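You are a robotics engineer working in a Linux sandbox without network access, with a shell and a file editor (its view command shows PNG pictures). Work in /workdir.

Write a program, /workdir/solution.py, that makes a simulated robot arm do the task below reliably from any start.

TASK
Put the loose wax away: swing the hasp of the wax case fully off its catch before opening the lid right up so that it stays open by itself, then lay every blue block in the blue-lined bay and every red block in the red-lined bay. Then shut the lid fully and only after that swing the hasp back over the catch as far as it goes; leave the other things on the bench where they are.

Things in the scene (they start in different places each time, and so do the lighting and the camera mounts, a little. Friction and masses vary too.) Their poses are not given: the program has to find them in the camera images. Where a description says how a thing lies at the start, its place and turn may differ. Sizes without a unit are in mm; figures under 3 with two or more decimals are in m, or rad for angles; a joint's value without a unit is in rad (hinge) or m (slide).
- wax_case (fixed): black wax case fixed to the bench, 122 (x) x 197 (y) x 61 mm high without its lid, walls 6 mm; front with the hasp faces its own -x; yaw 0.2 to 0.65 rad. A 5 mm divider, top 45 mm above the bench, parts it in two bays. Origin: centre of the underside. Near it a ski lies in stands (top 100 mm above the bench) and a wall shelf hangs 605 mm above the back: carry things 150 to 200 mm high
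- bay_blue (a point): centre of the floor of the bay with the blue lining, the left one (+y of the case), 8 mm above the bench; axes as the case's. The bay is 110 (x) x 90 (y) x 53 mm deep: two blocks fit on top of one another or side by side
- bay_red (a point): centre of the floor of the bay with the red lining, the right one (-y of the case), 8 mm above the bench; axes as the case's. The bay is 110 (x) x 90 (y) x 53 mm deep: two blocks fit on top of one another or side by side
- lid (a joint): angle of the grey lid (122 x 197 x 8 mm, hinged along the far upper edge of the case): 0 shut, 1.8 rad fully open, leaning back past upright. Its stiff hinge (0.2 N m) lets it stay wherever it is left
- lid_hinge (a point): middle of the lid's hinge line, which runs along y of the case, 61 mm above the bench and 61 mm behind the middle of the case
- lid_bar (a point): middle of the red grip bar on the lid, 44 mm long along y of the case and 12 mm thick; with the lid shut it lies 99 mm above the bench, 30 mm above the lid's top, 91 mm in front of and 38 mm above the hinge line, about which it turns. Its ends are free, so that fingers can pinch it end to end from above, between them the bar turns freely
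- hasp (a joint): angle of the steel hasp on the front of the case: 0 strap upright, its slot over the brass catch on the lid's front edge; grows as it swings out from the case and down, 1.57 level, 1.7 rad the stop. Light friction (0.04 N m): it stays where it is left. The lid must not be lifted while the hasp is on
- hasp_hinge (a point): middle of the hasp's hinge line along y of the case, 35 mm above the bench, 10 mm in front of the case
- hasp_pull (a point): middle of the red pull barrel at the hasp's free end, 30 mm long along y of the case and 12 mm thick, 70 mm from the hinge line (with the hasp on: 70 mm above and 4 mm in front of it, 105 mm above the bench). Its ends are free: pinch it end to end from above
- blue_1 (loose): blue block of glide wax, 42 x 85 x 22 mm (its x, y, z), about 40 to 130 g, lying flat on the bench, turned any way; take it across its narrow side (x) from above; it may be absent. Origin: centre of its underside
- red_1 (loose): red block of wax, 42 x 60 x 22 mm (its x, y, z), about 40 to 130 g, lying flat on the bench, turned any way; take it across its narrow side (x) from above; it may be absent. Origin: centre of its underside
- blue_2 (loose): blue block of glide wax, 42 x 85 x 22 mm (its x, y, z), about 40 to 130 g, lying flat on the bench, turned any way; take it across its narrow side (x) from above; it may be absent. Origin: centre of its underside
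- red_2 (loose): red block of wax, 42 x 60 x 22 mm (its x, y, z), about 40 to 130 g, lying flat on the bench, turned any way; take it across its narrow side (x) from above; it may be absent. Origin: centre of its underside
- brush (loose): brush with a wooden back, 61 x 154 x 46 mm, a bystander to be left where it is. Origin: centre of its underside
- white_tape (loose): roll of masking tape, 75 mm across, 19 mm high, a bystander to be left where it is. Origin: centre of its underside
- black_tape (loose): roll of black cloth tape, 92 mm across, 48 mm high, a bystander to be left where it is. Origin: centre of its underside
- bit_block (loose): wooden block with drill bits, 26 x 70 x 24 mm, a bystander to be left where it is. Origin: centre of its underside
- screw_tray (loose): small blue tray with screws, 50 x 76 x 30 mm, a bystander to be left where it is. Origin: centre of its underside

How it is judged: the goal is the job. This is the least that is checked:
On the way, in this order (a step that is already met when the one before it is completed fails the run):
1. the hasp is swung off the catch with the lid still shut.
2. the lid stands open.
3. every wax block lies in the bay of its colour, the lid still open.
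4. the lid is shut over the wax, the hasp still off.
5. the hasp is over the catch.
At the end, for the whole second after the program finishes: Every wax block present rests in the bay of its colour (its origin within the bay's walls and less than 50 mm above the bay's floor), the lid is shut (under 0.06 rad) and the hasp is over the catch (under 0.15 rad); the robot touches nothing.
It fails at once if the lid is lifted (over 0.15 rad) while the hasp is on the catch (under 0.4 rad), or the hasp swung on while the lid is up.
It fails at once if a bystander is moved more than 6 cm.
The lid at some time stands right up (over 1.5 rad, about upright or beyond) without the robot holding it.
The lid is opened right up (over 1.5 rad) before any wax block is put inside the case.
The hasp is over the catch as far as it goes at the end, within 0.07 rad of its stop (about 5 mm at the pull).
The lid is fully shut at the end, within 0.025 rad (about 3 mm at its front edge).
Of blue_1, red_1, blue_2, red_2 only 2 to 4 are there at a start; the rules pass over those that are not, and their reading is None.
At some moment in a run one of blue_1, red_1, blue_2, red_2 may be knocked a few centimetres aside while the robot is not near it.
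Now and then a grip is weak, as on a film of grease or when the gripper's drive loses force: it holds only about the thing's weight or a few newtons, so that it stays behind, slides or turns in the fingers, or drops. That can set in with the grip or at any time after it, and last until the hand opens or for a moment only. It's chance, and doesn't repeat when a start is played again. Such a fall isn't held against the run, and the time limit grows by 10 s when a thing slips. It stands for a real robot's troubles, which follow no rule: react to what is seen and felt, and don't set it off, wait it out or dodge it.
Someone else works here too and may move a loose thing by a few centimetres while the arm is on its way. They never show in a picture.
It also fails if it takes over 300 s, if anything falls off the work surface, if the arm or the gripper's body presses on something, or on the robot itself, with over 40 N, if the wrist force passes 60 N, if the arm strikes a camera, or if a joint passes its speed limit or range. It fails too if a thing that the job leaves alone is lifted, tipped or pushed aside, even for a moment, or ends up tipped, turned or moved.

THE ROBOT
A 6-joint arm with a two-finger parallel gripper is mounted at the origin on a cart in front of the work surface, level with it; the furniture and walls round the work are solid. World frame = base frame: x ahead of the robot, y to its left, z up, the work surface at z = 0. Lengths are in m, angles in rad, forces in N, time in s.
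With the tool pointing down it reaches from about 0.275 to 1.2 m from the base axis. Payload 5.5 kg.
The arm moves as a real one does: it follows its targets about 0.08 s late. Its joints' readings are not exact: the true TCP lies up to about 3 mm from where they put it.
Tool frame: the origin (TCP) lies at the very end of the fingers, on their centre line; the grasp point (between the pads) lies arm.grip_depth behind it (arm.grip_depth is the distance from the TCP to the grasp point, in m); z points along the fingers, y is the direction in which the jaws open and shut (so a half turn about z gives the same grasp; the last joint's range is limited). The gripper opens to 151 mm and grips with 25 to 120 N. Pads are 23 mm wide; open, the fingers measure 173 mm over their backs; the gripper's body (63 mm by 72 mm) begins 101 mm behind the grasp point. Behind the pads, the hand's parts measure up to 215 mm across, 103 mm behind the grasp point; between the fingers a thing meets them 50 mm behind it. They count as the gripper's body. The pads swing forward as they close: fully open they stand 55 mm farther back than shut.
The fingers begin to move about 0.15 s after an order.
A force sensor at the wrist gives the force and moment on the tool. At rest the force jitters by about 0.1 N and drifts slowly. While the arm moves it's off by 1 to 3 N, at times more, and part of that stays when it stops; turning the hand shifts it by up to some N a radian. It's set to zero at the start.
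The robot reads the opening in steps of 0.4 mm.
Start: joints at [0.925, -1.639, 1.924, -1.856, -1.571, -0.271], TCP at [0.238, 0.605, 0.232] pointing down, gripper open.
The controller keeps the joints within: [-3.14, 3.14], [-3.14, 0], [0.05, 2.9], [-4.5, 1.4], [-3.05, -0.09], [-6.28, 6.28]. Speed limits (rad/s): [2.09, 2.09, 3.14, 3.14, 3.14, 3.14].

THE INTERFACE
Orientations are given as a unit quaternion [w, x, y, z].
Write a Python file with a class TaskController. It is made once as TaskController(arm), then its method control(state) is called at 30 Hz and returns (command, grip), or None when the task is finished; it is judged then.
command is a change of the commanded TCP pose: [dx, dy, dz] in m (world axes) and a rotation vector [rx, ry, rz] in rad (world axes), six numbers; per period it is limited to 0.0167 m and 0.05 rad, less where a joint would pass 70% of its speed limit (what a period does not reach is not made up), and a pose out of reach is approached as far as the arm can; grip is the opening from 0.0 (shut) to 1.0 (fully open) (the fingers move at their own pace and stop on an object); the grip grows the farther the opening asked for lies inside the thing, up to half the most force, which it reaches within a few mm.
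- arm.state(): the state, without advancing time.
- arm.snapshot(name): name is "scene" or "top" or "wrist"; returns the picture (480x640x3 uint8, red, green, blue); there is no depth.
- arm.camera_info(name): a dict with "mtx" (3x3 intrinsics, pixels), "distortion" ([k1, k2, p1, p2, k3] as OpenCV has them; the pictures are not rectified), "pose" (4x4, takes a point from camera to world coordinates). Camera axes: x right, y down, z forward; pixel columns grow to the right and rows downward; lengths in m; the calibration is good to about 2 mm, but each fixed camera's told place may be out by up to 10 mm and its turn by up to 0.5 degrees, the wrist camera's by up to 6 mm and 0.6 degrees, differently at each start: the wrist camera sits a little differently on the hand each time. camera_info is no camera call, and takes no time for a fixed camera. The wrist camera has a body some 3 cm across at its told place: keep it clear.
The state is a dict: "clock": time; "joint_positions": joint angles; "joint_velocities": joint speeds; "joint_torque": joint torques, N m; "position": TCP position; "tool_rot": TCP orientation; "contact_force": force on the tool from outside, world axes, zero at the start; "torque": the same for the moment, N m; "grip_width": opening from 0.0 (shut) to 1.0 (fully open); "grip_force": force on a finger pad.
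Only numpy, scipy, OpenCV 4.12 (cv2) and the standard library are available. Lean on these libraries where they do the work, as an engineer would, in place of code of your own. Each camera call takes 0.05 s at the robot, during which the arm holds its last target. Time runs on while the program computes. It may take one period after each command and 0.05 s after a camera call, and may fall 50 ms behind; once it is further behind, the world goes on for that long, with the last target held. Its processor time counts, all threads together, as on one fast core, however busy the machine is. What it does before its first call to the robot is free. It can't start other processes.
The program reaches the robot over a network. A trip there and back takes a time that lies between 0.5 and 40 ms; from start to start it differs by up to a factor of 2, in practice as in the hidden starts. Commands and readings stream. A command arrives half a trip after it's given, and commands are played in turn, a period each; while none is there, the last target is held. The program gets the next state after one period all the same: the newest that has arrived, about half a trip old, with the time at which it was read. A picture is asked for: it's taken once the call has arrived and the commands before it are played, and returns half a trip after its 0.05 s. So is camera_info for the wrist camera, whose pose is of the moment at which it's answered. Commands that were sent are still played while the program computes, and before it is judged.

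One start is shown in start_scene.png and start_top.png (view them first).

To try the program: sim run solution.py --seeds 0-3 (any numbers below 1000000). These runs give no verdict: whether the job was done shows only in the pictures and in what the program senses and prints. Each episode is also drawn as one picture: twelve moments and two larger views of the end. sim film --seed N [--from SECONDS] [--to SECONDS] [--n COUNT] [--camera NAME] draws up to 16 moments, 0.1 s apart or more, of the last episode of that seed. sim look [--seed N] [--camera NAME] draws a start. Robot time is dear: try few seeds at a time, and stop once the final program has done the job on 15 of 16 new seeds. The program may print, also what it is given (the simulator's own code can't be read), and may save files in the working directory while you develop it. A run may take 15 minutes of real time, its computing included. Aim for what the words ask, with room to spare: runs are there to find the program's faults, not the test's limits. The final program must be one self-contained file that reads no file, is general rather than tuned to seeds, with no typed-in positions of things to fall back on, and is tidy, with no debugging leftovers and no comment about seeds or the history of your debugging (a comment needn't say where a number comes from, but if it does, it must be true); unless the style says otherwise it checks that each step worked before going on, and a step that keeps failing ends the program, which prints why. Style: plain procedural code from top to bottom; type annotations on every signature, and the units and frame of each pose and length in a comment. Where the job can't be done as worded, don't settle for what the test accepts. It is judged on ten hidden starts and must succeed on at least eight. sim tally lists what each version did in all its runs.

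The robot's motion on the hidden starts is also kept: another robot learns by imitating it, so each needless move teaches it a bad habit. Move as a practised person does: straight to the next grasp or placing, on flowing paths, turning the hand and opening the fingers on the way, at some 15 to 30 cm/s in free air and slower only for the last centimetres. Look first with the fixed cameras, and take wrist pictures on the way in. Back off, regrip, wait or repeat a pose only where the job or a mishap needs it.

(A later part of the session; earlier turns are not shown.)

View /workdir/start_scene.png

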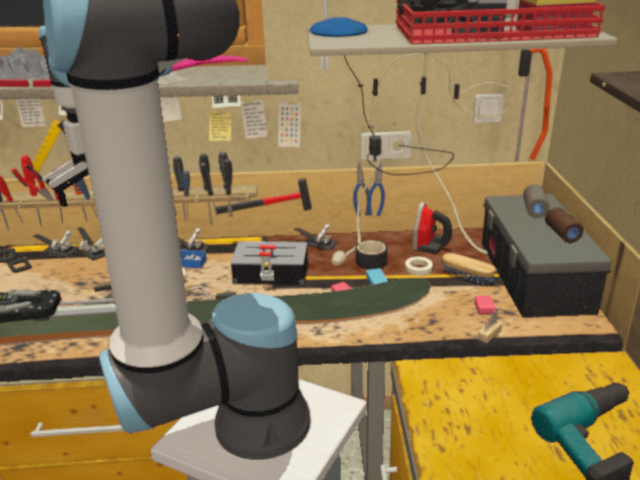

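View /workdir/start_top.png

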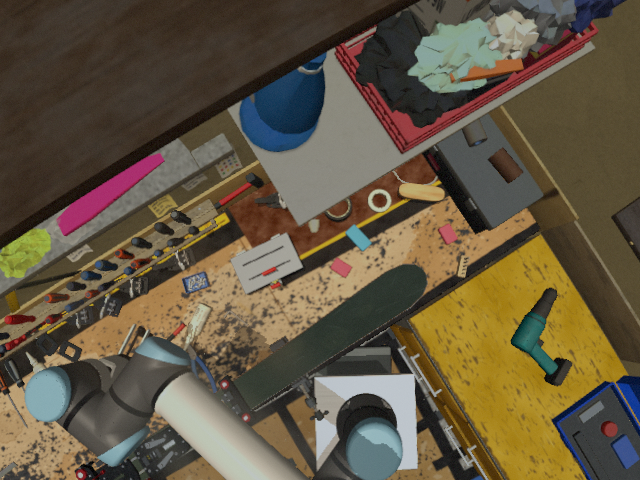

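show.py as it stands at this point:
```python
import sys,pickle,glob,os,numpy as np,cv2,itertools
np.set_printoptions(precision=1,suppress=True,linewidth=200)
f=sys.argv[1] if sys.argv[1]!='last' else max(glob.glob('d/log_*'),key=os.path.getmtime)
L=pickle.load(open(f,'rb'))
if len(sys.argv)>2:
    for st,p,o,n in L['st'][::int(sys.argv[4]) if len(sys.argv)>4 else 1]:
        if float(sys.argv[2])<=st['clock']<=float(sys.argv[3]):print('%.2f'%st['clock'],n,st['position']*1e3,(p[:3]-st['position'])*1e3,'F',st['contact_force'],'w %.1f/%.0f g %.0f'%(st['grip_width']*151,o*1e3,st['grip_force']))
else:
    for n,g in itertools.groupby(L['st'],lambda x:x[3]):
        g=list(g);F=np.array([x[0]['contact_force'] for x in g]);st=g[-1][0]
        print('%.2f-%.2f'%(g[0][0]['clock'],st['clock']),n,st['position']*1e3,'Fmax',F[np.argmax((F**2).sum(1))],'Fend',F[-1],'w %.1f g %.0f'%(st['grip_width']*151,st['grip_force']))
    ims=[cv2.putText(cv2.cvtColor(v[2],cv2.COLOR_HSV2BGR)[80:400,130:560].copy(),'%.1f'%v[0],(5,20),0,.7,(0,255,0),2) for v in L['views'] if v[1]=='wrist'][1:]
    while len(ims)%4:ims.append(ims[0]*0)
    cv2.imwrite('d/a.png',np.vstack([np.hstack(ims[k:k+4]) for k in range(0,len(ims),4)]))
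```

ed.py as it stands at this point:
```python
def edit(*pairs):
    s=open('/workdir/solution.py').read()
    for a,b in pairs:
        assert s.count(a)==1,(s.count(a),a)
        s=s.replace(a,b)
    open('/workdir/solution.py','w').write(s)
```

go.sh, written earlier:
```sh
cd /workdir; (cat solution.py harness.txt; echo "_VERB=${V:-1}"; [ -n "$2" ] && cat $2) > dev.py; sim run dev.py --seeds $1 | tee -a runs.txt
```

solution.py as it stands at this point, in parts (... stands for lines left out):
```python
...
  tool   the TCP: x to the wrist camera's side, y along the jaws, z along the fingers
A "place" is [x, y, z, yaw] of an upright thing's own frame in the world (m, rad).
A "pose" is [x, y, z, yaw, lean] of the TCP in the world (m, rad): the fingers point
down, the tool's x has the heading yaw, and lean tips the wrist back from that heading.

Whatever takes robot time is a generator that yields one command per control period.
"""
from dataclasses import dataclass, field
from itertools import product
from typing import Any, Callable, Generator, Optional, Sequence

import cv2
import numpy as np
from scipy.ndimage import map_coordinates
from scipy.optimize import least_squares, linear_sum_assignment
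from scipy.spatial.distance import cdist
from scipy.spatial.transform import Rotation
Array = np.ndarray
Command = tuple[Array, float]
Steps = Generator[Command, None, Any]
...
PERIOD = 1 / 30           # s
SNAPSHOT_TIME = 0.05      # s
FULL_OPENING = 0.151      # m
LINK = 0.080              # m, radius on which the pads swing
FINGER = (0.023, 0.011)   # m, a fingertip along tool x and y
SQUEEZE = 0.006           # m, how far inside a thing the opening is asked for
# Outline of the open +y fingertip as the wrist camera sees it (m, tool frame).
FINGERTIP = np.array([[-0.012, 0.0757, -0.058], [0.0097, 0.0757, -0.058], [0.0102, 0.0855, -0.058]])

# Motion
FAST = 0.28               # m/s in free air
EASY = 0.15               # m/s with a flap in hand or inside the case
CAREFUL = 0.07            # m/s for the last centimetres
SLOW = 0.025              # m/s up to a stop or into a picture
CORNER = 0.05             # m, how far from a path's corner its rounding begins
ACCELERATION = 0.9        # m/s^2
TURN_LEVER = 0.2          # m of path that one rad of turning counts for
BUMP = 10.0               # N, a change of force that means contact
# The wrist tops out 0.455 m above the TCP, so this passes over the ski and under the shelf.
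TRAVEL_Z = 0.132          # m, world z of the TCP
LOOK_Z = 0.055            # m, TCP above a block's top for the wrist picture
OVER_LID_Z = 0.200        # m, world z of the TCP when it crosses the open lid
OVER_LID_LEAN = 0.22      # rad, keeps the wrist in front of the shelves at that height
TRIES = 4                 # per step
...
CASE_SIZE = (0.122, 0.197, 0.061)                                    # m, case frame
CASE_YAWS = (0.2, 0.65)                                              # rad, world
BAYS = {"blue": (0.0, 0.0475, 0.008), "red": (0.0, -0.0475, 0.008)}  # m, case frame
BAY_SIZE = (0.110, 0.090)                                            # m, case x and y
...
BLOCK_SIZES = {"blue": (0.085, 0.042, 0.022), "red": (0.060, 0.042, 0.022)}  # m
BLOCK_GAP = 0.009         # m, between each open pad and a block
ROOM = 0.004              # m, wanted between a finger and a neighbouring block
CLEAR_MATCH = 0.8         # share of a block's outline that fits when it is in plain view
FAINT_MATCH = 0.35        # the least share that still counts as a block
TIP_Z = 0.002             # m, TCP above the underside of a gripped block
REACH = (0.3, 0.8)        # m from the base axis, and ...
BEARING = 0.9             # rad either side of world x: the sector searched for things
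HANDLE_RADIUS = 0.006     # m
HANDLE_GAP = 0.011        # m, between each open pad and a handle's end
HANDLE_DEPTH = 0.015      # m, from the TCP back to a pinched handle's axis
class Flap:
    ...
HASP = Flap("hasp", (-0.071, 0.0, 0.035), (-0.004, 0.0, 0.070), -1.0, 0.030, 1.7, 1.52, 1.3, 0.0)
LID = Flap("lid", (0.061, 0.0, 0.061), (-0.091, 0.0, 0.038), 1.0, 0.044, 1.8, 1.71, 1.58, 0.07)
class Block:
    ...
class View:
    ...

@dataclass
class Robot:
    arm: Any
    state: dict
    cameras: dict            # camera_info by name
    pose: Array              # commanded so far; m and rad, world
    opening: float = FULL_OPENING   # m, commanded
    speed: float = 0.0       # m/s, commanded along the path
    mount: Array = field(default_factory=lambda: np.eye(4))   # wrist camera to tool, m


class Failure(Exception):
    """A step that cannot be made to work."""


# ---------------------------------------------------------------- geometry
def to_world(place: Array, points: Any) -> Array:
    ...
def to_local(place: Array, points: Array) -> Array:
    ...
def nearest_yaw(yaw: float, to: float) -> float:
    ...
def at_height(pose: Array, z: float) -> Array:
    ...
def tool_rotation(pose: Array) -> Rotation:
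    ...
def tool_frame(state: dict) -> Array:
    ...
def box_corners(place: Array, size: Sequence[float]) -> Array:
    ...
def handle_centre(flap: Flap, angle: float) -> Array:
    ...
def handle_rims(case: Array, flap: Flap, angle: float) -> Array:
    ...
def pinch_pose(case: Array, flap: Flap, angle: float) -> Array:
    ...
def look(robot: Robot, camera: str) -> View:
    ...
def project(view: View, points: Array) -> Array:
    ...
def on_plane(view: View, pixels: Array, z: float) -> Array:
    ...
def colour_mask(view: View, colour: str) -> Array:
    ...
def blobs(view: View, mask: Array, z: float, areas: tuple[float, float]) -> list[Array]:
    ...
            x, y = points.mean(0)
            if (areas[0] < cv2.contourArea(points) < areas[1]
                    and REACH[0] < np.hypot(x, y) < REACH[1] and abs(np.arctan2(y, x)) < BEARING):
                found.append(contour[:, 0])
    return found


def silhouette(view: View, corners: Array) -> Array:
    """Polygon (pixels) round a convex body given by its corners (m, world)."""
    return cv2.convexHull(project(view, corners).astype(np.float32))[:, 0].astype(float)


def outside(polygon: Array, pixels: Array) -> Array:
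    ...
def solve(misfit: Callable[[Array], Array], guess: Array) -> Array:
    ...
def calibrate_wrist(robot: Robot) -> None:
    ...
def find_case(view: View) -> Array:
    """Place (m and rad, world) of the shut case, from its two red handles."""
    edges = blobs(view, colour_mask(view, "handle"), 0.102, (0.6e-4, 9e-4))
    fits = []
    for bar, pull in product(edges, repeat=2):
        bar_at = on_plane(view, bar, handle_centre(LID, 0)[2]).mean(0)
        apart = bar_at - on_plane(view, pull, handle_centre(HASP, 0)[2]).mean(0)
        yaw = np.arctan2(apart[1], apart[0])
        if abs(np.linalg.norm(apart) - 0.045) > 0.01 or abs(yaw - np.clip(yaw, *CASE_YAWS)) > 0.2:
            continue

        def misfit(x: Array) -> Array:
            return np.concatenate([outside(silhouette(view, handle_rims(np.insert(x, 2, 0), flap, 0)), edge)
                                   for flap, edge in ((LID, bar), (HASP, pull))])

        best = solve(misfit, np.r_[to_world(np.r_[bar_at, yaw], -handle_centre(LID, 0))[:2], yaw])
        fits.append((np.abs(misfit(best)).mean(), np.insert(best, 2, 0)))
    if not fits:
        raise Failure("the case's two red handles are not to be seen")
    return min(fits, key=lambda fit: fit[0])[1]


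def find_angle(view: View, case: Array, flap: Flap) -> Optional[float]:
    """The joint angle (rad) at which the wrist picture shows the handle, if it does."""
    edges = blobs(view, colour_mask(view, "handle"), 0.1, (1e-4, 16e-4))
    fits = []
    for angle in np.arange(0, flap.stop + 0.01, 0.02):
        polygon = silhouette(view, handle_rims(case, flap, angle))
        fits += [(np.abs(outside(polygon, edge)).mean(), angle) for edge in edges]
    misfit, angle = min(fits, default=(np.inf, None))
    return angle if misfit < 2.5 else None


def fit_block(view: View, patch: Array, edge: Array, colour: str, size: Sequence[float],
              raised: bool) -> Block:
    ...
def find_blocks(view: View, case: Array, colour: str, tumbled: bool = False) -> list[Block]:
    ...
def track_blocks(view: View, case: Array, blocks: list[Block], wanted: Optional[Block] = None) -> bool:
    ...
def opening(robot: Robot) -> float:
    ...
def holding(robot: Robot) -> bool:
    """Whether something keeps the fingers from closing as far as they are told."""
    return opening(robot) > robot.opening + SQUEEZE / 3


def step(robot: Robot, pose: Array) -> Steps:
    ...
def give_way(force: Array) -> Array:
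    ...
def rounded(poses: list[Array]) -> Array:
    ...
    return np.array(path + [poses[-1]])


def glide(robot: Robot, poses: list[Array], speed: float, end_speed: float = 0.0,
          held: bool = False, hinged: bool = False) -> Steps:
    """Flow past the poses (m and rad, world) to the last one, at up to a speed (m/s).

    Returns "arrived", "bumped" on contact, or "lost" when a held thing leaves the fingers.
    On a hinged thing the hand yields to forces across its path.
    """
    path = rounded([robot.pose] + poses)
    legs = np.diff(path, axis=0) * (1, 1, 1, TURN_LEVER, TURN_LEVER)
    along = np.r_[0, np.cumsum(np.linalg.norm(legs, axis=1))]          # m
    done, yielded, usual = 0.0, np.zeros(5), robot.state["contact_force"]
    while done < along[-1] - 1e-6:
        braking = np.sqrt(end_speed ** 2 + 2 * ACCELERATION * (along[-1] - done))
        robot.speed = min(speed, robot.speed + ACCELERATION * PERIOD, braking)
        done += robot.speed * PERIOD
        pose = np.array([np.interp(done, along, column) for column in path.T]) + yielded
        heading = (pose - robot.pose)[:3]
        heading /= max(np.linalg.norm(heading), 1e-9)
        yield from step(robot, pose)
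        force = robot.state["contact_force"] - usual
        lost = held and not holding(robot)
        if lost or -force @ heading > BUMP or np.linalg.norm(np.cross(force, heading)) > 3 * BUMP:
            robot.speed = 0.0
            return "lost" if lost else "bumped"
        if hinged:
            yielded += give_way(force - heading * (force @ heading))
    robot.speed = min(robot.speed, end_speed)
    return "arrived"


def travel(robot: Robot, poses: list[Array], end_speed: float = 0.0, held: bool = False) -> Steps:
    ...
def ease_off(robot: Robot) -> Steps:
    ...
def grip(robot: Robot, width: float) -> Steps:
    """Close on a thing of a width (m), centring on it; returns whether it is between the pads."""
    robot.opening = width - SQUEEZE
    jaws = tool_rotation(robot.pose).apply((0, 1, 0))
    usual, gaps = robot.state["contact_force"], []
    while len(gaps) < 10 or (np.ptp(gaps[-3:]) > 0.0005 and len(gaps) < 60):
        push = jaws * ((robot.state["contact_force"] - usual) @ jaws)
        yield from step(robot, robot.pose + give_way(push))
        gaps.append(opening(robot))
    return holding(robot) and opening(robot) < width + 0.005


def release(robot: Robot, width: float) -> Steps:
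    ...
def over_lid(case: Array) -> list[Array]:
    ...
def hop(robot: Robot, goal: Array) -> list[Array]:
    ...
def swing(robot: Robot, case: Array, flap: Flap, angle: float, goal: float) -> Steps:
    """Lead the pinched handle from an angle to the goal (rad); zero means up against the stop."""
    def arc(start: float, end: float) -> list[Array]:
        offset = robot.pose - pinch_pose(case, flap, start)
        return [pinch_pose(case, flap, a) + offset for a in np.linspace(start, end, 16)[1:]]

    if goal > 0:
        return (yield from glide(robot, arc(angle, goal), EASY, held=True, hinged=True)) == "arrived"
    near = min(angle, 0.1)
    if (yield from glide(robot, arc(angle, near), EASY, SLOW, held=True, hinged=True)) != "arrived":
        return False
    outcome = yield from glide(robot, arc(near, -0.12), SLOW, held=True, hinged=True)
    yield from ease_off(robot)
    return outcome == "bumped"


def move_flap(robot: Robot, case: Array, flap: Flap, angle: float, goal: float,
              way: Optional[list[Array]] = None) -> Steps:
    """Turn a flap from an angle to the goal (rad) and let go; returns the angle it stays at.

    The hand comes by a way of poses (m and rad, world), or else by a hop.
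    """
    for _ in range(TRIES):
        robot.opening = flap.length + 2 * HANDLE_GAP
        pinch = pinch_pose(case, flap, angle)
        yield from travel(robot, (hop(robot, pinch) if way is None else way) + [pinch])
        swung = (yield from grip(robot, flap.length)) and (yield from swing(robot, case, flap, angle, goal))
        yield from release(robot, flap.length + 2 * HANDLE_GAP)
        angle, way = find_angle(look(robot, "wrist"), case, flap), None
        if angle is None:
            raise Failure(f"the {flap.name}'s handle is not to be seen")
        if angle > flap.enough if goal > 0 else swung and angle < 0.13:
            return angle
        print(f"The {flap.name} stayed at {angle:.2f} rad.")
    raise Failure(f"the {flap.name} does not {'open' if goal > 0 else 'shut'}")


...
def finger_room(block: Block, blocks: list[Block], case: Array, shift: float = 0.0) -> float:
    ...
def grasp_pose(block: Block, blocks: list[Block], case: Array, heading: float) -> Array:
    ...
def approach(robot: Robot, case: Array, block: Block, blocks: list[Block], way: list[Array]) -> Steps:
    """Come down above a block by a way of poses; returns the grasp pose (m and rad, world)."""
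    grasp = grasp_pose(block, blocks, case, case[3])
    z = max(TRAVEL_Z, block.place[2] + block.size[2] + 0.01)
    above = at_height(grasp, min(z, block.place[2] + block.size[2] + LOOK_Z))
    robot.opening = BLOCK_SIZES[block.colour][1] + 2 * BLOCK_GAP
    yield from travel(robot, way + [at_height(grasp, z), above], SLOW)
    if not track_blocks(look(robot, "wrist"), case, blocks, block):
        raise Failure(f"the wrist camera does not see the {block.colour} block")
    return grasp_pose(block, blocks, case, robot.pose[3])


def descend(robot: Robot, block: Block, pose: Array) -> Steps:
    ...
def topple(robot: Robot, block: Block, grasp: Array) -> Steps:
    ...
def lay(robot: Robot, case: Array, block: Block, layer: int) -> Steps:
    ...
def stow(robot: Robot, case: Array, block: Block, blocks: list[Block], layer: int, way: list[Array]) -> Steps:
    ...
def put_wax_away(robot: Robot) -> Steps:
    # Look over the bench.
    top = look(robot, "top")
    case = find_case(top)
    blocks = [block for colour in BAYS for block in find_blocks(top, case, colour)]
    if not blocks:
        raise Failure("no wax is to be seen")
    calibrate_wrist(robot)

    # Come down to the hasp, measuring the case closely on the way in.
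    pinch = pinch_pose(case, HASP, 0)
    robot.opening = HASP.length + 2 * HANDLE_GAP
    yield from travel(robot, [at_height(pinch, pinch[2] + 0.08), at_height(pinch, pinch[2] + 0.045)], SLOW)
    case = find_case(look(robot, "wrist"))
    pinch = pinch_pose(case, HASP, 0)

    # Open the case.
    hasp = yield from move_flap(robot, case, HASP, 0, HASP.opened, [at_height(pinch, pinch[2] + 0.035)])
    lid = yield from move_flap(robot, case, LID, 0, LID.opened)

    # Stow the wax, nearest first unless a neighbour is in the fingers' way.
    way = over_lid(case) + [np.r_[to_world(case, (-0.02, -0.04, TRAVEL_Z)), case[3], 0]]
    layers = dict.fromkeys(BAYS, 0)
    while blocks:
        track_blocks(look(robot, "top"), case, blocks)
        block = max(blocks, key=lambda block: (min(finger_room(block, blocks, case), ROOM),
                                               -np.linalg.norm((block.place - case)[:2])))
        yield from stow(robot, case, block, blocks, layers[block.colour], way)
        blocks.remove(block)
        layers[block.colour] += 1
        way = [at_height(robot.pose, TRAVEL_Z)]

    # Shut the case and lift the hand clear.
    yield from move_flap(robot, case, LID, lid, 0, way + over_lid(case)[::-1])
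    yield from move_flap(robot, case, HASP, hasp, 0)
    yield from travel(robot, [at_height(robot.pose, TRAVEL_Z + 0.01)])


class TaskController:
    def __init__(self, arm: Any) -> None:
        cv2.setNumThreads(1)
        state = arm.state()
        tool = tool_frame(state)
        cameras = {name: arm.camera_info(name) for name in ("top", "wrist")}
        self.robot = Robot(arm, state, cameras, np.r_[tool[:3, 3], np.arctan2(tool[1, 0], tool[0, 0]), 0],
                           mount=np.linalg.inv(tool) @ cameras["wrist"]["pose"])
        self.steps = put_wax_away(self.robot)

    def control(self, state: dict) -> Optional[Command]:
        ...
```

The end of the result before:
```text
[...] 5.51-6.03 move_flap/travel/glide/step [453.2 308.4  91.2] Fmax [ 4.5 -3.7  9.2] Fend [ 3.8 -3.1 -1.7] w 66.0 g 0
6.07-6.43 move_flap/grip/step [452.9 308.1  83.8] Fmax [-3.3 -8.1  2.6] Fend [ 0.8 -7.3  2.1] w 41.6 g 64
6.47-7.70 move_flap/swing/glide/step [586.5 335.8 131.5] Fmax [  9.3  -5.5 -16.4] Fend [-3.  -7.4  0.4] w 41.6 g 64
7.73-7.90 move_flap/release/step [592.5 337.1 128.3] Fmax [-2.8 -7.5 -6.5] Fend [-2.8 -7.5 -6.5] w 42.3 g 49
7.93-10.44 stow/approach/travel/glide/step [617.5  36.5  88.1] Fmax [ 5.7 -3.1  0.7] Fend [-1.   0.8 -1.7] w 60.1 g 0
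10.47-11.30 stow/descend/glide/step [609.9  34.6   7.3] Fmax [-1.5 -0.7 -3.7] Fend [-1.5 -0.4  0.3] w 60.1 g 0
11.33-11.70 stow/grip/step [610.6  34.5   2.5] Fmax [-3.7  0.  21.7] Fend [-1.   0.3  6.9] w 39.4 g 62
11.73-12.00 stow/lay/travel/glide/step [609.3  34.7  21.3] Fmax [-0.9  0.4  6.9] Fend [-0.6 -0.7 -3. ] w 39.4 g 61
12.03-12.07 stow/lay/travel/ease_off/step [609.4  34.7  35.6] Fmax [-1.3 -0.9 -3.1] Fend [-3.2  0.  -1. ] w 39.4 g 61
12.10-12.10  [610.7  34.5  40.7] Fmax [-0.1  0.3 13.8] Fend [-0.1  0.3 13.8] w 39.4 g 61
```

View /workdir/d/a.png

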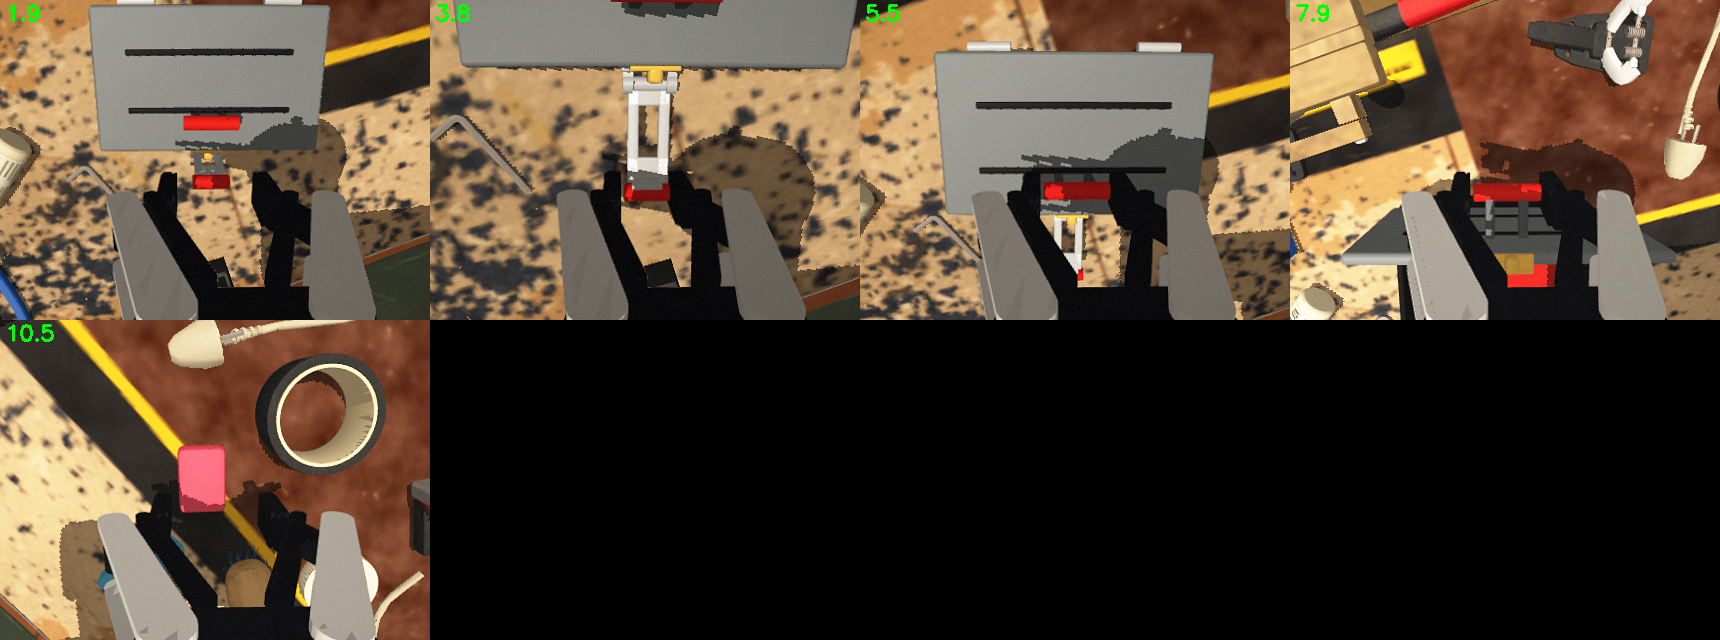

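```bash
cd /workdir; python3 show.py last 1.75 3.85; python3 show.py last 4.75 5.2;  python3 show.py last 6.4 7.9 2;python3 show.py last 11.25 12.1
```

```text
1.75 travel/glide/step [411.8 313.2 164.5] [  6.1 -11.2 -18.2] F [ 4.6 -3.5  0.9] w 52.1/52 g 0
1.78 travel/glide/step [414.6 308.6 159.2] [  3.8  -7.4 -17.6] F [ 3.2 -4.3  0.3] w 52.1/52 g 0
1.82 travel/glide/step [416.5 305.1 153.6] [  2.1  -4.2 -15.7] F [ 4.7 -4.6 -0.8] w 52.1/52 g 0
1.85 travel/glide/step [417.6 302.8 148.1] [  1.   -2.1 -12.8] F [ 5.4 -4.8 -1.3] w 52.1/52 g 0
1.88 travel/glide/step [418.2 301.5 143.1] [ 0.5 -0.8 -8.1] F [ 4.9 -4.3 -1.8] w 52.1/52 g 0
1.92 move_flap/travel/glide/step [418.3 300.9 139.1] [-0.8 -0.3 -5.5] F [ 5.  -3.7 -1.6] w 52.1/52 g 0
2.01 move_flap/travel/glide/step [418.2 300.5 134.7] [-2.3 -0.2 -3.4] F [ 4.  -3.1 -0.9] w 52.1/52 g 0
2.04 move_flap/travel/glide/step [418.2 300.5 134.3] [-3.9 -0.5 -6.5] F [ 5.  -2.7  0.7] w 52.1/52 g 0
2.08 move_flap/travel/glide/step [417.6 300.5 133.5] [ -5.   -0.8 -10.2] F [ 4.7 -2.9  1.3] w 52.1/52 g 0
2.11 move_flap/travel/glide/step [416.5 300.4 131.5] [ -5.2  -0.8 -13.9] F [ 4.2 -2.8  1.7] w 52.1/52 g 0
2.14 move_flap/travel/glide/step [415.1 300.2 128.6] [ -4.9  -0.8 -17.6] F [ 3.3 -2.4  2. ] w 52.1/52 g 0
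2.17 move_flap/travel/glide/step [413.7 300.  124.4] [ -4.1  -0.7 -20. ] F [ 2.8 -3.   1.9] w 52.1/52 g 0
2.21 move_flap/travel/glide/step [412.3 299.8 119.1] [ -3.   -0.6 -20. ] F [ 2.  -3.3  1.8] w 52.1/52 g 0
2.24 move_flap/travel/glide/step [411.2 299.6 112.9] [ -2.   -0.4 -18.1] F [ 3.7 -3.7  0.7] w 52.1/52 g 0
2.27 move_flap/travel/glide/step [410.2 299.4 106.7] [ -1.1  -0.2 -14.9] F [ 4.  -2.6 -0.4] w 52.1/52 g 0
2.31 move_flap/travel/glide/step [409.4 299.2 100.9] [ -0.3  -0.1 -10.9] F [ 3.2 -2.3 -0.6] w 52.1/52 g 0
2.34 move_flap/grip/step [408.9 299.1  96.2] [ 0.2  0.1 -6.2] F [ 3.9 -2.5 -2. ] w 52.1/24 g 0
2.38 move_flap/grip/step [408.7 299.1  92.8] [ 0.3  0.1 -2.8] F [ 3.1 -3.3 -2.2] w 52.1/24 g 0
2.41 move_flap/grip/step [408.5 299.   90.7] [ 0.6  0.2 -0.7] F [ 3.8 -3.2 -2.6] w 52.1/24 g 0
2.44 move_flap/grip/step [408.5 299.   89.8] [0.6 0.2 0.2] F [ 3.5 -2.8 -1.4] w 52.1/24 g 0
2.48 move_flap/grip/step [408.6 299.   89.6] [0.5 0.1 0.4] F [ 3.6 -3.  -0.5] w 52.1/24 g 0
2.51 move_flap/grip/step [408.8 299.1  89.7] [0.3 0.1 0.3] F [ 3.6 -3.2 -0.4] w 51.4/24 g 0
2.54 move_flap/grip/step [408.9 299.1  89.8] [0.2 0.1 0.2] F [ 3.6 -3.1 -0.2] w 47.0/24 g 0
2.58 move_flap/grip/step [409.  299.1  89.9] [0.1 0.  0.1] F [ 3.8 -3.1 -0.1] w 41.6/24 g 0
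2.61 move_flap/grip/step [409.  299.2  89.9] [0.  0.  0.1] F [ 3.9 -3.1 -0.2] w 36.4/24 g 0
2.64 move_flap/grip/step [409.1 299.2  90. ] [0. 0. 0.] F [ 3.9 -3.  -0.3] w 31.0/24 g 0
2.67 move_flap/grip/step [409.5 299.1  90.3] [-0.4  0.1 -0.3] F [ 2.6 -7.5 22.1] w 27.0/24 g 60
2.71 move_flap/grip/step [409.8 299.1  90.6] [-0.7  0.  -0.6] F [ 3.2 -6.5  7.3] w 27.0/24 g 61
2.74 move_flap/swing/glide/step [409.8 299.1  90.6] [-1.7 -0.1 -0.7] F [ 3.4 -6.6  8.6] w 27.0/24 g 61
2.77 move_flap/swing/glide/step [409.8 299.1  90.6] [-3.6 -0.5 -0.9] F [ 3.6 -6.5  8.2] w 27.0/24 g 61
2.81 move_flap/swing/glide/step [409.6 299.1  90.6] [-6.3 -1.1 -1.3] F [ 4.7 -6.   7.6] w 27.0/24 g 61
2.84 move_flap/swing/glide/step [408.8 298.9  90.5] [-9.4 -1.7 -1.9] F [ 5.7 -5.7  7.2] w 27.0/24 g 61
2.88 move_flap/swing/glide/step [407.2 298.5  90.4] [-12.5  -2.4  -2.9] F [ 7.6 -5.5  5.8] w 27.0/24 g 61
2.91 move_flap/swing/glide/step [404.6 298.   90. ] [-14.6  -2.8  -4.1] F [10.2 -4.9  2.9] w 27.0/24 g 60
2.94 move_flap/swing/glide/step [401.2 297.3  89.4] [-15.8  -3.   -5.4] F [14.2 -3.  -1.1] w 27.0/24 g 61
2.98 move_flap/swing/glide/step [397.2 296.4  88.4] [-16.1  -3.1  -6.7] F [13.4 -3.9 -1. ] w 27.0/24 g 61
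3.01 move_flap/swing/glide/step [392.7 295.5  87. ] [-15.9  -3.1  -7.9] F [11.2 -5.3  1.2] w 27.0/24 g 61
3.04 move_flap/swing/glide/step [388.3 294.6  85.3] [-15.4  -3.   -9. ] F [11.4 -4.6  4.1] w 27.0/24 g 61
3.08 move_flap/swing/glide/step [383.9 293.7  83.2] [-14.9  -2.9 -10. ] F [10.7 -4.1  6.1] w 27.0/24 g 62
3.11 move_flap/swing/glide/step [379.7 292.8  80.8] [-14.3  -2.8 -11. ] F [10.1 -4.6  7.5] w 27.0/24 g 62
3.14 move_flap/swing/glide/step [375.6 292.   78.1] [-13.6  -2.6 -11.9] F [ 7.8 -6.1  9.4] w 27.0/24 g 62
3.17 move_flap/swing/glide/step [371.7 291.2  75.1] [-12.8  -2.5 -12.7] F [ 6.4 -6.6  9.7] w 27.0/24 g 62
3.21 move_flap/swing/glide/step [368.  290.4  71.8] [-11.9  -2.3 -13.5] F [ 5.4 -7.4 10.5] w 27.0/24 g 62
3.24 move_flap/swing/glide/step [364.5 289.7  68.2] [-11.   -2.1 -14.1] F [ 5.9 -7.3 10.6] w 27.0/24 g 62
3.27 move_flap/swing/glide/step [361.2 289.   64.4] [-10.   -1.9 -14.8] F [ 5.5 -7.  10.3] w 27.0/24 g 62
3.31 move_flap/swing/glide/step [358.2 288.4  60.3] [ -8.9  -1.7 -15.3] F [ 5.9 -7.8  9.1] w 27.0/24 g 62
3.34 move_flap/swing/glide/step [355.6 287.8  56.1] [ -7.9  -1.4 -15.7] F [ 5.2 -7.8  8.5] w 27.0/24 g 62
3.38 move_flap/swing/glide/step [353.2 287.3  51.6] [ -6.8  -1.2 -16.1] F [ 4.5 -7.7  8.3] w 27.0/24 g 62
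3.41 move_flap/swing/glide/step [351.1 286.9  47. ] [ -5.6  -1.  -16.4] F [ 4.1 -7.3  8.9] w 27.0/24 g 62
3.44 move_flap/swing/glide/step [349.4 286.5  42.3] [ -4.5  -0.7 -16.5] F [ 4.6 -7.1  9. ] w 27.0/24 g 62
3.48 move_flap/swing/glide/step [348.  286.2  37.5] [ -3.3  -0.5 -15.3] F [ 4.7 -6.7  7.7] w 27.0/24 g 62
3.51 move_flap/swing/glide/step [346.9 286.   32.6] [ -2.4  -0.3 -12.9] F [ 5.6 -6.5  6.9] w 27.0/24 g 62
3.54 move_flap/swing/glide/step [346.2 285.9  28. ] [-1.7 -0.1 -8.9] F [ 7.4 -6.4  5.1] w 27.0/24 g 62
3.58 move_flap/release/step [345.9 285.8  24.3] [-1.3 -0.1 -5.1] F [ 8.8 -5.9  5.6] w 27.0/52 g 62
3.61 move_flap/release/step [345.8 285.7  21.8] [-1.2 -0.  -2.6] F [10.6 -4.6  4.3] w 27.0/52 g 62
3.64 move_flap/release/step [345.8 285.7  20.5] [-1.2 -0.  -1.3] F [ 9.6 -5.3  5.6] w 27.0/52 g 62
3.67 move_flap/release/step [345.8 285.7  20.1] [-1.2 -0.  -0.9] F [ 8.5 -5.5  6.9] w 27.0/52 g 63
3.71 move_flap/release/step [345.8 285.8  20. ] [-1.3 -0.  -0.8] F [ 7.7 -5.9  7.3] w 27.0/52 g 62
3.74 move_flap/release/step [345.8 285.8  19.9] [-1.3 -0.  -0.8] F [ 8.3 -5.7  5.7] w 27.7/52 g 51
3.77 move_flap/travel/glide/step [345.7 285.8  19.9] [-1.1 -0.1  0.3] F [ 5.3 -2.9  0.8] w 32.1/66 g 0
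4.78 move_flap/travel/glide/step [451.4 307.9  94.3] [  1.7   0.4 -10.3] F [ 5.3 -3.4 -0.5] w 66.0/66 g 0
4.81 move_flap/grip/step [452.6 308.1  89.9] [ 0.6  0.2 -5.9] F [ 5.  -3.5 -1.8] w 66.0/38 g 0
4.84 move_flap/grip/step [452.8 308.2  86.6] [ 0.3  0.2 -2.6] F [ 4.3 -3.1 -2.2] w 66.0/38 g 0
4.88 move_flap/grip/step [452.8 308.2  84.6] [ 0.4  0.2 -0.6] F [ 3.7 -3.6 -2.4] w 66.0/38 g 0
4.91 move_flap/grip/step [452.7 308.2  83.7] [0.4 0.2 0.3] F [ 4.  -3.2 -1.3] w 66.0/38 g 0
4.94 move_flap/grip/step [452.8 308.2  83.6] [0.3 0.2 0.4] F [ 3.9 -2.9 -0.3] w 66.0/38 g 0
4.97 move_flap/grip/step [452.9 308.3  83.6] [0.2 0.1 0.4] F [ 3.8 -3.1 -0.4] w 65.2/38 g 0
5.01 move_flap/grip/step [453.  308.3  83.8] [0.1 0.1 0.2] F [ 3.9 -3.1 -0.3] w 60.9/38 g 0
5.04 move_flap/grip/step [453.1 308.3  83.9] [0.1 0.  0.1] F [ 3.6 -3.2 -0.3] w 55.8/38 g 0
5.08 move_flap/grip/step [453.1 308.4  83.9] [0.  0.  0.1] F [ 3.8 -3.1 -0.4] w 50.3/38 g 0
5.11 move_flap/grip/step [453.1 308.4  83.9] [0.  0.  0.1] F [ 3.6 -3.1 -0.2] w 44.8/38 g 0
5.14 move_flap/grip/step [453.3 308.1  84.2] [-0.2  0.3 -0.2] F [-13.5 -12.7  28.6] w 41.6/38 g 60
5.17 move_flap/grip/step [453.3 308.1  84.4] [-0.1  0.3 -0.4] F [ -5.4 -10.5  16.8] w 41.6/38 g 59
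6.43 move_flap/grip/step [452.9 308.1  83.8] [0.3 0.3 0.2] F [ 0.8 -7.3  2.1] w 41.6/38 g 64
6.50 move_flap/swing/glide/step [452.9 308.   83.8] [1.6 0.6 2.8] F [ 0.8 -7.   2.1] w 41.6/38 g 64
6.57 move_flap/swing/glide/step [453.2 308.1  84.6] [4.5 1.2 8.2] F [ 3.8 -6.4 -5.6] w 41.6/38 g 63
6.63 move_flap/swing/glide/step [455.  308.4  88.3] [ 7.8  2.  13. ] F [ 5.9 -6.  -9. ] w 41.6/38 g 63
6.70 move_flap/swing/glide/step [458.9 309.2  95.2] [10.1  2.4 13.8] F [ 10.9  -5.2 -13.9] w 41.6/38 g 63
6.77 move_flap/swing/glide/step [464.4 310.3 103.1] [11.5  2.7 13. ] F [  9.3  -5.5 -16.4] w 41.6/38 g 64
6.83 move_flap/swing/glide/step [470.6 311.6 110.5] [12.8  3.  11.9] F [  7.5  -6.  -15. ] w 41.6/38 g 64
6.90 move_flap/swing/glide/step [477.5 313.1 117.2] [14.   3.3 10.8] F [  2.7  -6.6 -11.2] w 41.6/38 g 64
6.97 move_flap/swing/glide/step [485.  314.7 123.1] [15.   3.5  9.7] F [-0.2 -7.7 -9.3] w 41.6/38 g 64
7.03 move_flap/swing/glide/step [493.2 316.4 128.4] [15.8  3.6  8.4] F [-0.3 -8.9 -8.7] w 41.6/38 g 64
7.10 move_flap/swing/glide/step [501.8 318.2 132.9] [16.5  3.8  6.9] F [-1.7 -7.9 -6.6] w 41.6/38 g 64
7.17 move_flap/swing/glide/step [511.  320.1 136.5] [16.9  3.8  5.3] F [-2.3 -7.1 -4.5] w 41.6/38 g 64
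7.23 move_flap/swing/glide/step [520.4 322.  139.2] [17.2  3.9  3.7] F [-3.  -7.3 -5.4] w 41.6/38 g 64
7.30 move_flap/swing/glide/step [530. 324. 141.] [17.3  3.9  2. ] F [-4.  -8.9 -4.4] w 41.6/38 g 64
7.37 move_flap/swing/glide/step [539.8 326.1 141.7] [17.3  3.9  0.4] F [-3.6 -8.5 -2.6] w 41.6/38 g 64
7.43 move_flap/swing/glide/step [549.6 328.1 141.6] [17.1  3.9 -1.3] F [-4.1 -8.1 -2. ] w 41.6/38 g 64
7.50 move_flap/swing/glide/step [559.3 330.2 140.4] [16.7  3.8 -2.9] F [-4.3 -8.5 -0.8] w 41.6/38 g 64
7.57 move_flap/swing/glide/step [568.9 332.1 138.3] [16.1  3.7 -4.6] F [-3.6 -8.2 -1.1] w 41.6/38 g 64
7.63 move_flap/swing/glide/step [578.2 334.1 135.2] [13.6  3.1 -4.9] F [-4.5 -8.6  0.3] w 41.6/38 g 64
7.70 move_flap/swing/glide/step [586.5 335.8 131.5] [ 7.1  1.8 -2.2] F [-3.  -7.4  0.4] w 41.6/38 g 64
7.77 move_flap/release/step [591.4 336.8 129. ] [2.2 0.8 0.3] F [-1.6 -6.6  1.4] w 41.6/66 g 64
7.83 move_flap/release/step [592.5 337.1 128.3] [1.1 0.5 0.9] F [-3.  -7.7  1.4] w 41.6/66 g 64
7.90 move_flap/release/step [592.5 337.1 128.3] [1.  0.5 1. ] F [-2.8 -7.5 -6.5] w 42.3/66 g 49
11.27 stow/descend/glide/step [609.9  34.6   9.6] [-0.  -0.  -7.4] F [-1.4  0.1  0.4] w 60.1/60 g 0
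11.30 stow/descend/glide/step [609.9  34.6   7.3] [-0.  -0.  -5.3] F [-1.5 -0.4  0.3] w 60.1/60 g 0
11.33 stow/grip/step [609.9  34.6   5. ] [ 0. -0. -3.] F [-1.4 -0.1 -0.6] w 60.1/36 g 0
11.37 stow/grip/step [609.8  34.6   3.1] [ 0.2 -0.  -1.1] F [-1.4 -0.1 -1.8] w 60.1/36 g 0
11.40 stow/grip/step [609.6  34.7   2.1] [ 0.3 -0.1 -0.1] F [-1.2  0.  -1.2] w 60.1/36 g 0
11.43 stow/grip/step [609.6  34.7   1.8] [ 0.3 -0.1  0.2] F [-1.   0.2 -0.8] w 60.1/36 g 0
11.47 stow/grip/step [609.7  34.6   1.8] [ 0.3 -0.   0.2] F [-1.1  0.2 -0.4] w 60.1/36 g 0
11.50 stow/grip/step [609.8  34.6   1.8] [ 0.2 -0.   0.2] F [-1.   0.2 -0.5] w 59.4/36 g 0
11.53 stow/grip/step [609.9  34.6   1.9] [ 0.1 -0.   0.1] F [-1.   0.1 -0.1] w 55.0/36 g 0
11.57 stow/grip/step [609.9  34.6   1.9] [ 0.  -0.   0.1] F [-1.   0.3 -0.2] w 49.6/36 g 0
11.60 stow/grip/step [609.9  34.6   2. ] [ 0. -0.  0.] F [-1.1  0.2 -0.2] w 44.5/36 g 0
11.63 stow/grip/step [610.1  34.5   2.2] [-0.2  0.1 -0.2] F [-3.7  0.  21.7] w 40.1/36 g 51
11.67 stow/grip/step [610.6  34.5   2.5] [-0.6  0.1 -0.5] F [-1.5  0.3  4.9] w 39.4/36 g 62
11.70 stow/grip/step [610.6  34.5   2.5] [-0.6  0.1 -0.5] F [-1.   0.3  6.9] w 39.4/36 g 62
11.73 stow/lay/travel/glide/step [610.6  34.5   2.5] [-0.6  0.1  0.5] F [-0.9  0.4  6.9] w 39.4/36 g 62
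11.77 stow/lay/travel/glide/step [610.6  34.5   2.5] [-0.6  0.1  2.5] F [-0.8  0.3  6.7] w 39.4/36 g 62
11.80 stow/lay/travel/glide/step [610.4  34.5   2.7] [-0.5  0.1  5.3] F [-0.7  0.1 -1.1] w 39.4/36 g 61
11.83 stow/lay/travel/glide/step [610.   34.6   3.2] [-0.   0.   8.8] F [-1.4 -0.1 -2.3] w 39.4/36 g 61
11.87 stow/lay/travel/glide/step [609.6  34.7   4.7] [ 0.3 -0.1 12.3] F [-1.8 -0.1 -2.4] w 39.4/36 g 61
11.90 stow/lay/travel/glide/step [609.5  34.7   7.3] [ 0.5 -0.1 15.7] F [-0.5 -0.3 -2.4] w 39.4/36 g 61
11.93 stow/lay/travel/glide/step [609.4  34.7  10.9] [ 0.6 -0.1 19.1] F [ 0.3 -0.6 -2.2] w 39.4/36 g 61
11.97 stow/lay/travel/glide/step [609.3  34.7  15.6] [ 0.6 -0.1 22.4] F [-0.7 -0.2 -2.8] w 39.4/36 g 61
12.00 stow/lay/travel/glide/step [609.3  34.7  21.3] [ 0.6 -0.1 25.7] F [-0.6 -0.7 -3. ] w 39.4/36 g 61
12.03 stow/lay/travel/ease_off/step [609.4  34.7  28. ] [ 0.3 -0.1  9.5] F [-1.3 -0.9 -3.1] w 39.4/36 g 61
12.07 stow/lay/travel/ease_off/step [609.4  34.7  35.6] [-0.   0.  -7.6] F [-3.2  0.  -1. ] w 39.4/36 g 61
12.10  [610.7  34.5  40.7] [ -1.3   0.2 -12.7] F [-0.1  0.3 13.8] w 39.4/36 g 61
```

```bash
cd /workdir; python3 - <<'E'
from ed import edit
edit(("""    mount: Array = field(default_factory=lambda: np.eye(4))   # wrist camera to tool, m
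""",""),
("    opening: float = FULL_OPENING ","    mount: Array             # 4x4, wrist camera to tool, m\n    unloaded: Array          # N, world: the force reading when the hand was last free\n    opening: float = FULL_OPENING "),
("import dataclass, field","import dataclass"),
("""mount=np.linalg.inv(tool) @ cameras["wrist"]["pose"])""","""np.linalg.inv(tool) @ cameras["wrist"]["pose"], state["contact_force"])"""),
("SQUEEZE / 3","SQUEEZE / 5"),
("SLOW = 0.025              # m/s up to a stop or into a picture","SLOW = 0.015              # m/s up to a stop"),
("BUMP = 10.0               # N, a change of force that means contact","BUMP = 12.0               # N against the motion that mean contact\nJAM = 28.0                # N, the most that a flap is forced with"),
("held: bool = False, hinged: bool = False) -> Steps:","held: bool = False, hinged: bool = False, limit: float = BUMP) -> Steps:"),
('''"bumped" on contact, or "lost" when a held thing leaves the fingers.
    On a hinged''','''"bumped" when resisted beyond the limit (N), or "lost" when a held thing
    leaves the fingers. On a hinged'''),
("""    done, yielded, usual = 0.0, np.zeros(5), robot.state["contact_force"]
""","""    done, yielded = 0.0, np.zeros(5)
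"""),
("""robot.state["contact_force"] - usual
        lost""","""robot.state["contact_force"] - robot.unloaded
        lost"""),
("-force @ heading > BUMP or np.linalg.norm(np.cross(force, heading)) > 3 * BUMP:","-force @ heading > limit or np.linalg.norm(np.cross(force, heading)) > JAM:"),
("""(force @ heading))
""","""(force @ heading))
        else:
            robot.unloaded = robot.unloaded + 0.05 * force             # follows the sensor's drift
"""),
("""    usual, gaps = robot.state["contact_force"], []
""","""    gaps = []
"""),
("""        push = jaws * ((robot.state["contact_force"] - usual) @ jaws)""","""        if opening(robot) > width + 0.012:
            robot.unloaded = robot.state["contact_force"]
        push = jaws * ((robot.state["contact_force"] - robot.unloaded) @ jaws)"""),
("""arc(angle, goal), EASY, held=True, hinged=True))""","""arc(angle, goal), EASY, 0, True, True, JAM))"""),
("near = min(angle, 0.1)","near = min(angle, 0.04)"),
("EASY, SLOW, held=True, hinged=True))","EASY, SLOW, True, True, JAM))"),
("arc(near, -0.12), SLOW, held=True, hinged=True)","arc(near, -0.12), SLOW, 0, True, True)"),
("""        angle, way = find_angle(look(robot, "wrist"), case, flap), None
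""","""        angle, way = find_angle(look(robot, "wrist"), case, flap), None
"""),
("""            return angle
        print""","""            return goal if swung and abs(angle - goal) < 0.08 else angle
        print"""),
("above], SLOW)","above], CAREFUL)"),("0.045)], SLOW)","0.045)], CAREFUL)"),
("""def silhouette(""",'''def handles(view: View) -> list[Array]:
    """Outlines (pixels) of what may be handles, made whole where a strap hides part of one."""
    mask = colour_mask(view, "handle")
    areas = (0.6e-4, 16e-4)                                            # m^2
    for edge in blobs(view, mask, 0.1, areas):
        cv2.fillConvexPoly(mask, cv2.convexHull(edge), 255)
    return blobs(view, mask, 0.1, areas)


def silhouette('''),
("""    edges = blobs(view, colour_mask(view, "handle"), 0.102, (0.6e-4, 9e-4))
    fits = []
    for bar, pull in product(edges,""","""    fits = []
    for bar, pull in product(handles(view),"""),
("""blobs(view, colour_mask(view, "handle"), 0.1, (1e-4, 16e-4))""","handles(view)"),
)
E
bash go.sh 0; python3 show.py last
```

View /workdir/d/a.png

```text
seed 0: stopped at 14.91 s: the arm or the gripper's body pressed on something with over 40 N (arm upper on vice_far_c1) (14.91 s)
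  peaks (forces smoothed over 0.04 s; joint_speed as a share of its limit): {'wrist_N': 19.9, 'joint_speed': 0.41}
  printed:
    0.01 find_case [0.492  0.3157 0.     0.2019]
    0.01 find_blocks b[ 0.54  -0.038  0.     0.584] m0.89
    0.01 find_blocks r[ 0.607 -0.286  0.     0.451] m0.81 r[0.618 0.036 0.    1.359] m0.86
    1.88 find_case [0.4821 0.3143 0.     0.2041]
    3.71 find_angle ('hasp', 1.48)
    6.61 find_angle ('lid', 1.68)
    6.61 find_blocks b[0.403 0.395 0.    1.47 ] m0.62 b[ 0.54  -0.038  0.     0.584] m0.89 b[0.567 0.128 0.    0.441] m0.53
    6.61 find_blocks r[ 0.606 -0.286  0.     0.453] m0.82 r[0.618 0.037 0.    1.344] m0.86
    9.12 find_blocks r[0.61  0.035 0.    1.365] m0.83
    13.08 find_blocks b[0.298 0.297 0.    1.345] m0.52 b[0.421 0.048 0.    0.213] m0.45 b[ 0.54  -0.038  0.     0.582] m0.89
    13.08 find_blocks r[ 0.606 -0.285  0.     0.453] m0.82
seed 0 drawn, picture: /workdir/pics/film_4_0.png
1 run
0.01-1.88 travel/glide/step [418.2 301.5 143.1] Fmax [ 5.4 -4.8 -1.3] Fend [ 4.9 -4.3 -1.8] w 52.1 g 0
1.92-2.31 move_flap/travel/glide/step [409.4 299.2 100.9] Fmax [ 5.  -3.7 -1.6] Fend [ 3.2 -2.3 -0.6] w 52.1 g 0
2.34-2.71 move_flap/grip/step [409.8 299.1  90.6] Fmax [ 2.6 -7.5 22.1] Fend [ 3.2 -6.5  7.3] w 27.0 g 61
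2.74-3.54 move_flap/swing/glide/step [346.2 285.9  28. ] Fmax [14.2 -3.  -1.1] Fend [ 7.4 -6.4  5.1] w 27.0 g 62
3.58-3.74 move_flap/release/step [345.8 285.8  19.9] Fmax [ 9.6 -5.3  5.6] Fend [ 8.3 -5.7  5.7] w 27.7 g 51
3.77-4.78 move_flap/travel/glide/step [451.4 307.9  94.3] Fmax [ 6.9 -3.3  0.7] Fend [ 5.3 -3.4 -0.5] w 66.0 g 0
4.81-5.17 move_flap/grip/step [453.3 308.1  84.4] Fmax [-13.5 -12.7  28.6] Fend [ -5.4 -10.5  16.8] w 41.6 g 59
5.21-5.28 move_flap/swing/glide/step [453.3 308.1  84.6] Fmax [ -4.7 -10.1  15.6] Fend [-2.9 -9.2  8.6] w 41.2 g 60
5.31-5.47 move_flap/release/step [455.1 308.4  88.7] Fmax [ 3.1 -7.  -5.9] Fend [ 3.9 -6.5 -5.5] w 41.9 g 49
5.51-6.03 move_flap/travel/glide/step [453.2 308.4  91.2] Fmax [ 4.5 -3.7  9.2] Fend [ 3.8 -3.1 -1.7] w 66.0 g 0
6.07-6.43 move_flap/grip/step [452.9 308.1  83.8] Fmax [-3.3 -8.1  2.6] Fend [ 0.8 -7.3  2.1] w 41.6 g 64
6.47-7.70 move_flap/swing/glide/step [586.5 335.8 131.5] Fmax [  9.3  -5.5 -16.4] Fend [-3.  -7.4  0.4] w 41.6 g 64
7.73-7.90 move_flap/release/step [592.5 337.1 128.3] Fmax [-2.8 -7.5 -6.5] Fend [-2.8 -7.5 -6.5] w 42.3 g 49
7.93-10.44 stow/approach/travel/glide/step [617.5  36.5  88.1] Fmax [ 5.7 -3.1  0.7] Fend [-1.   0.8 -1.7] w 60.1 g 0
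10.47-11.30 stow/descend/glide/step [609.9  34.6   7.3] Fmax [-1.5 -0.7 -3.7] Fend [-1.5 -0.4  0.3] w 60.1 g 0
11.33-11.70 stow/grip/step [610.6  34.5   2.5] Fmax [-3.7  0.  21.7] Fend [-1.   0.3  6.9] w 39.4 g 62
11.73-12.00 stow/lay/travel/glide/step [609.3  34.7  21.3] Fmax [-0.9  0.4  6.9] Fend [-0.6 -0.7 -3. ] w 39.4 g 61
12.03-12.07 stow/lay/travel/ease_off/step [609.4  34.7  35.6] Fmax [-1.3 -0.9 -3.1] Fend [-3.2  0.  -1. ] w 39.4 g 61
12.10-12.10  [610.7  34.5  40.7] Fmax [-0.1  0.3 13.8] Fend [-0.1  0.3 13.8] w 39.4 g 61
```

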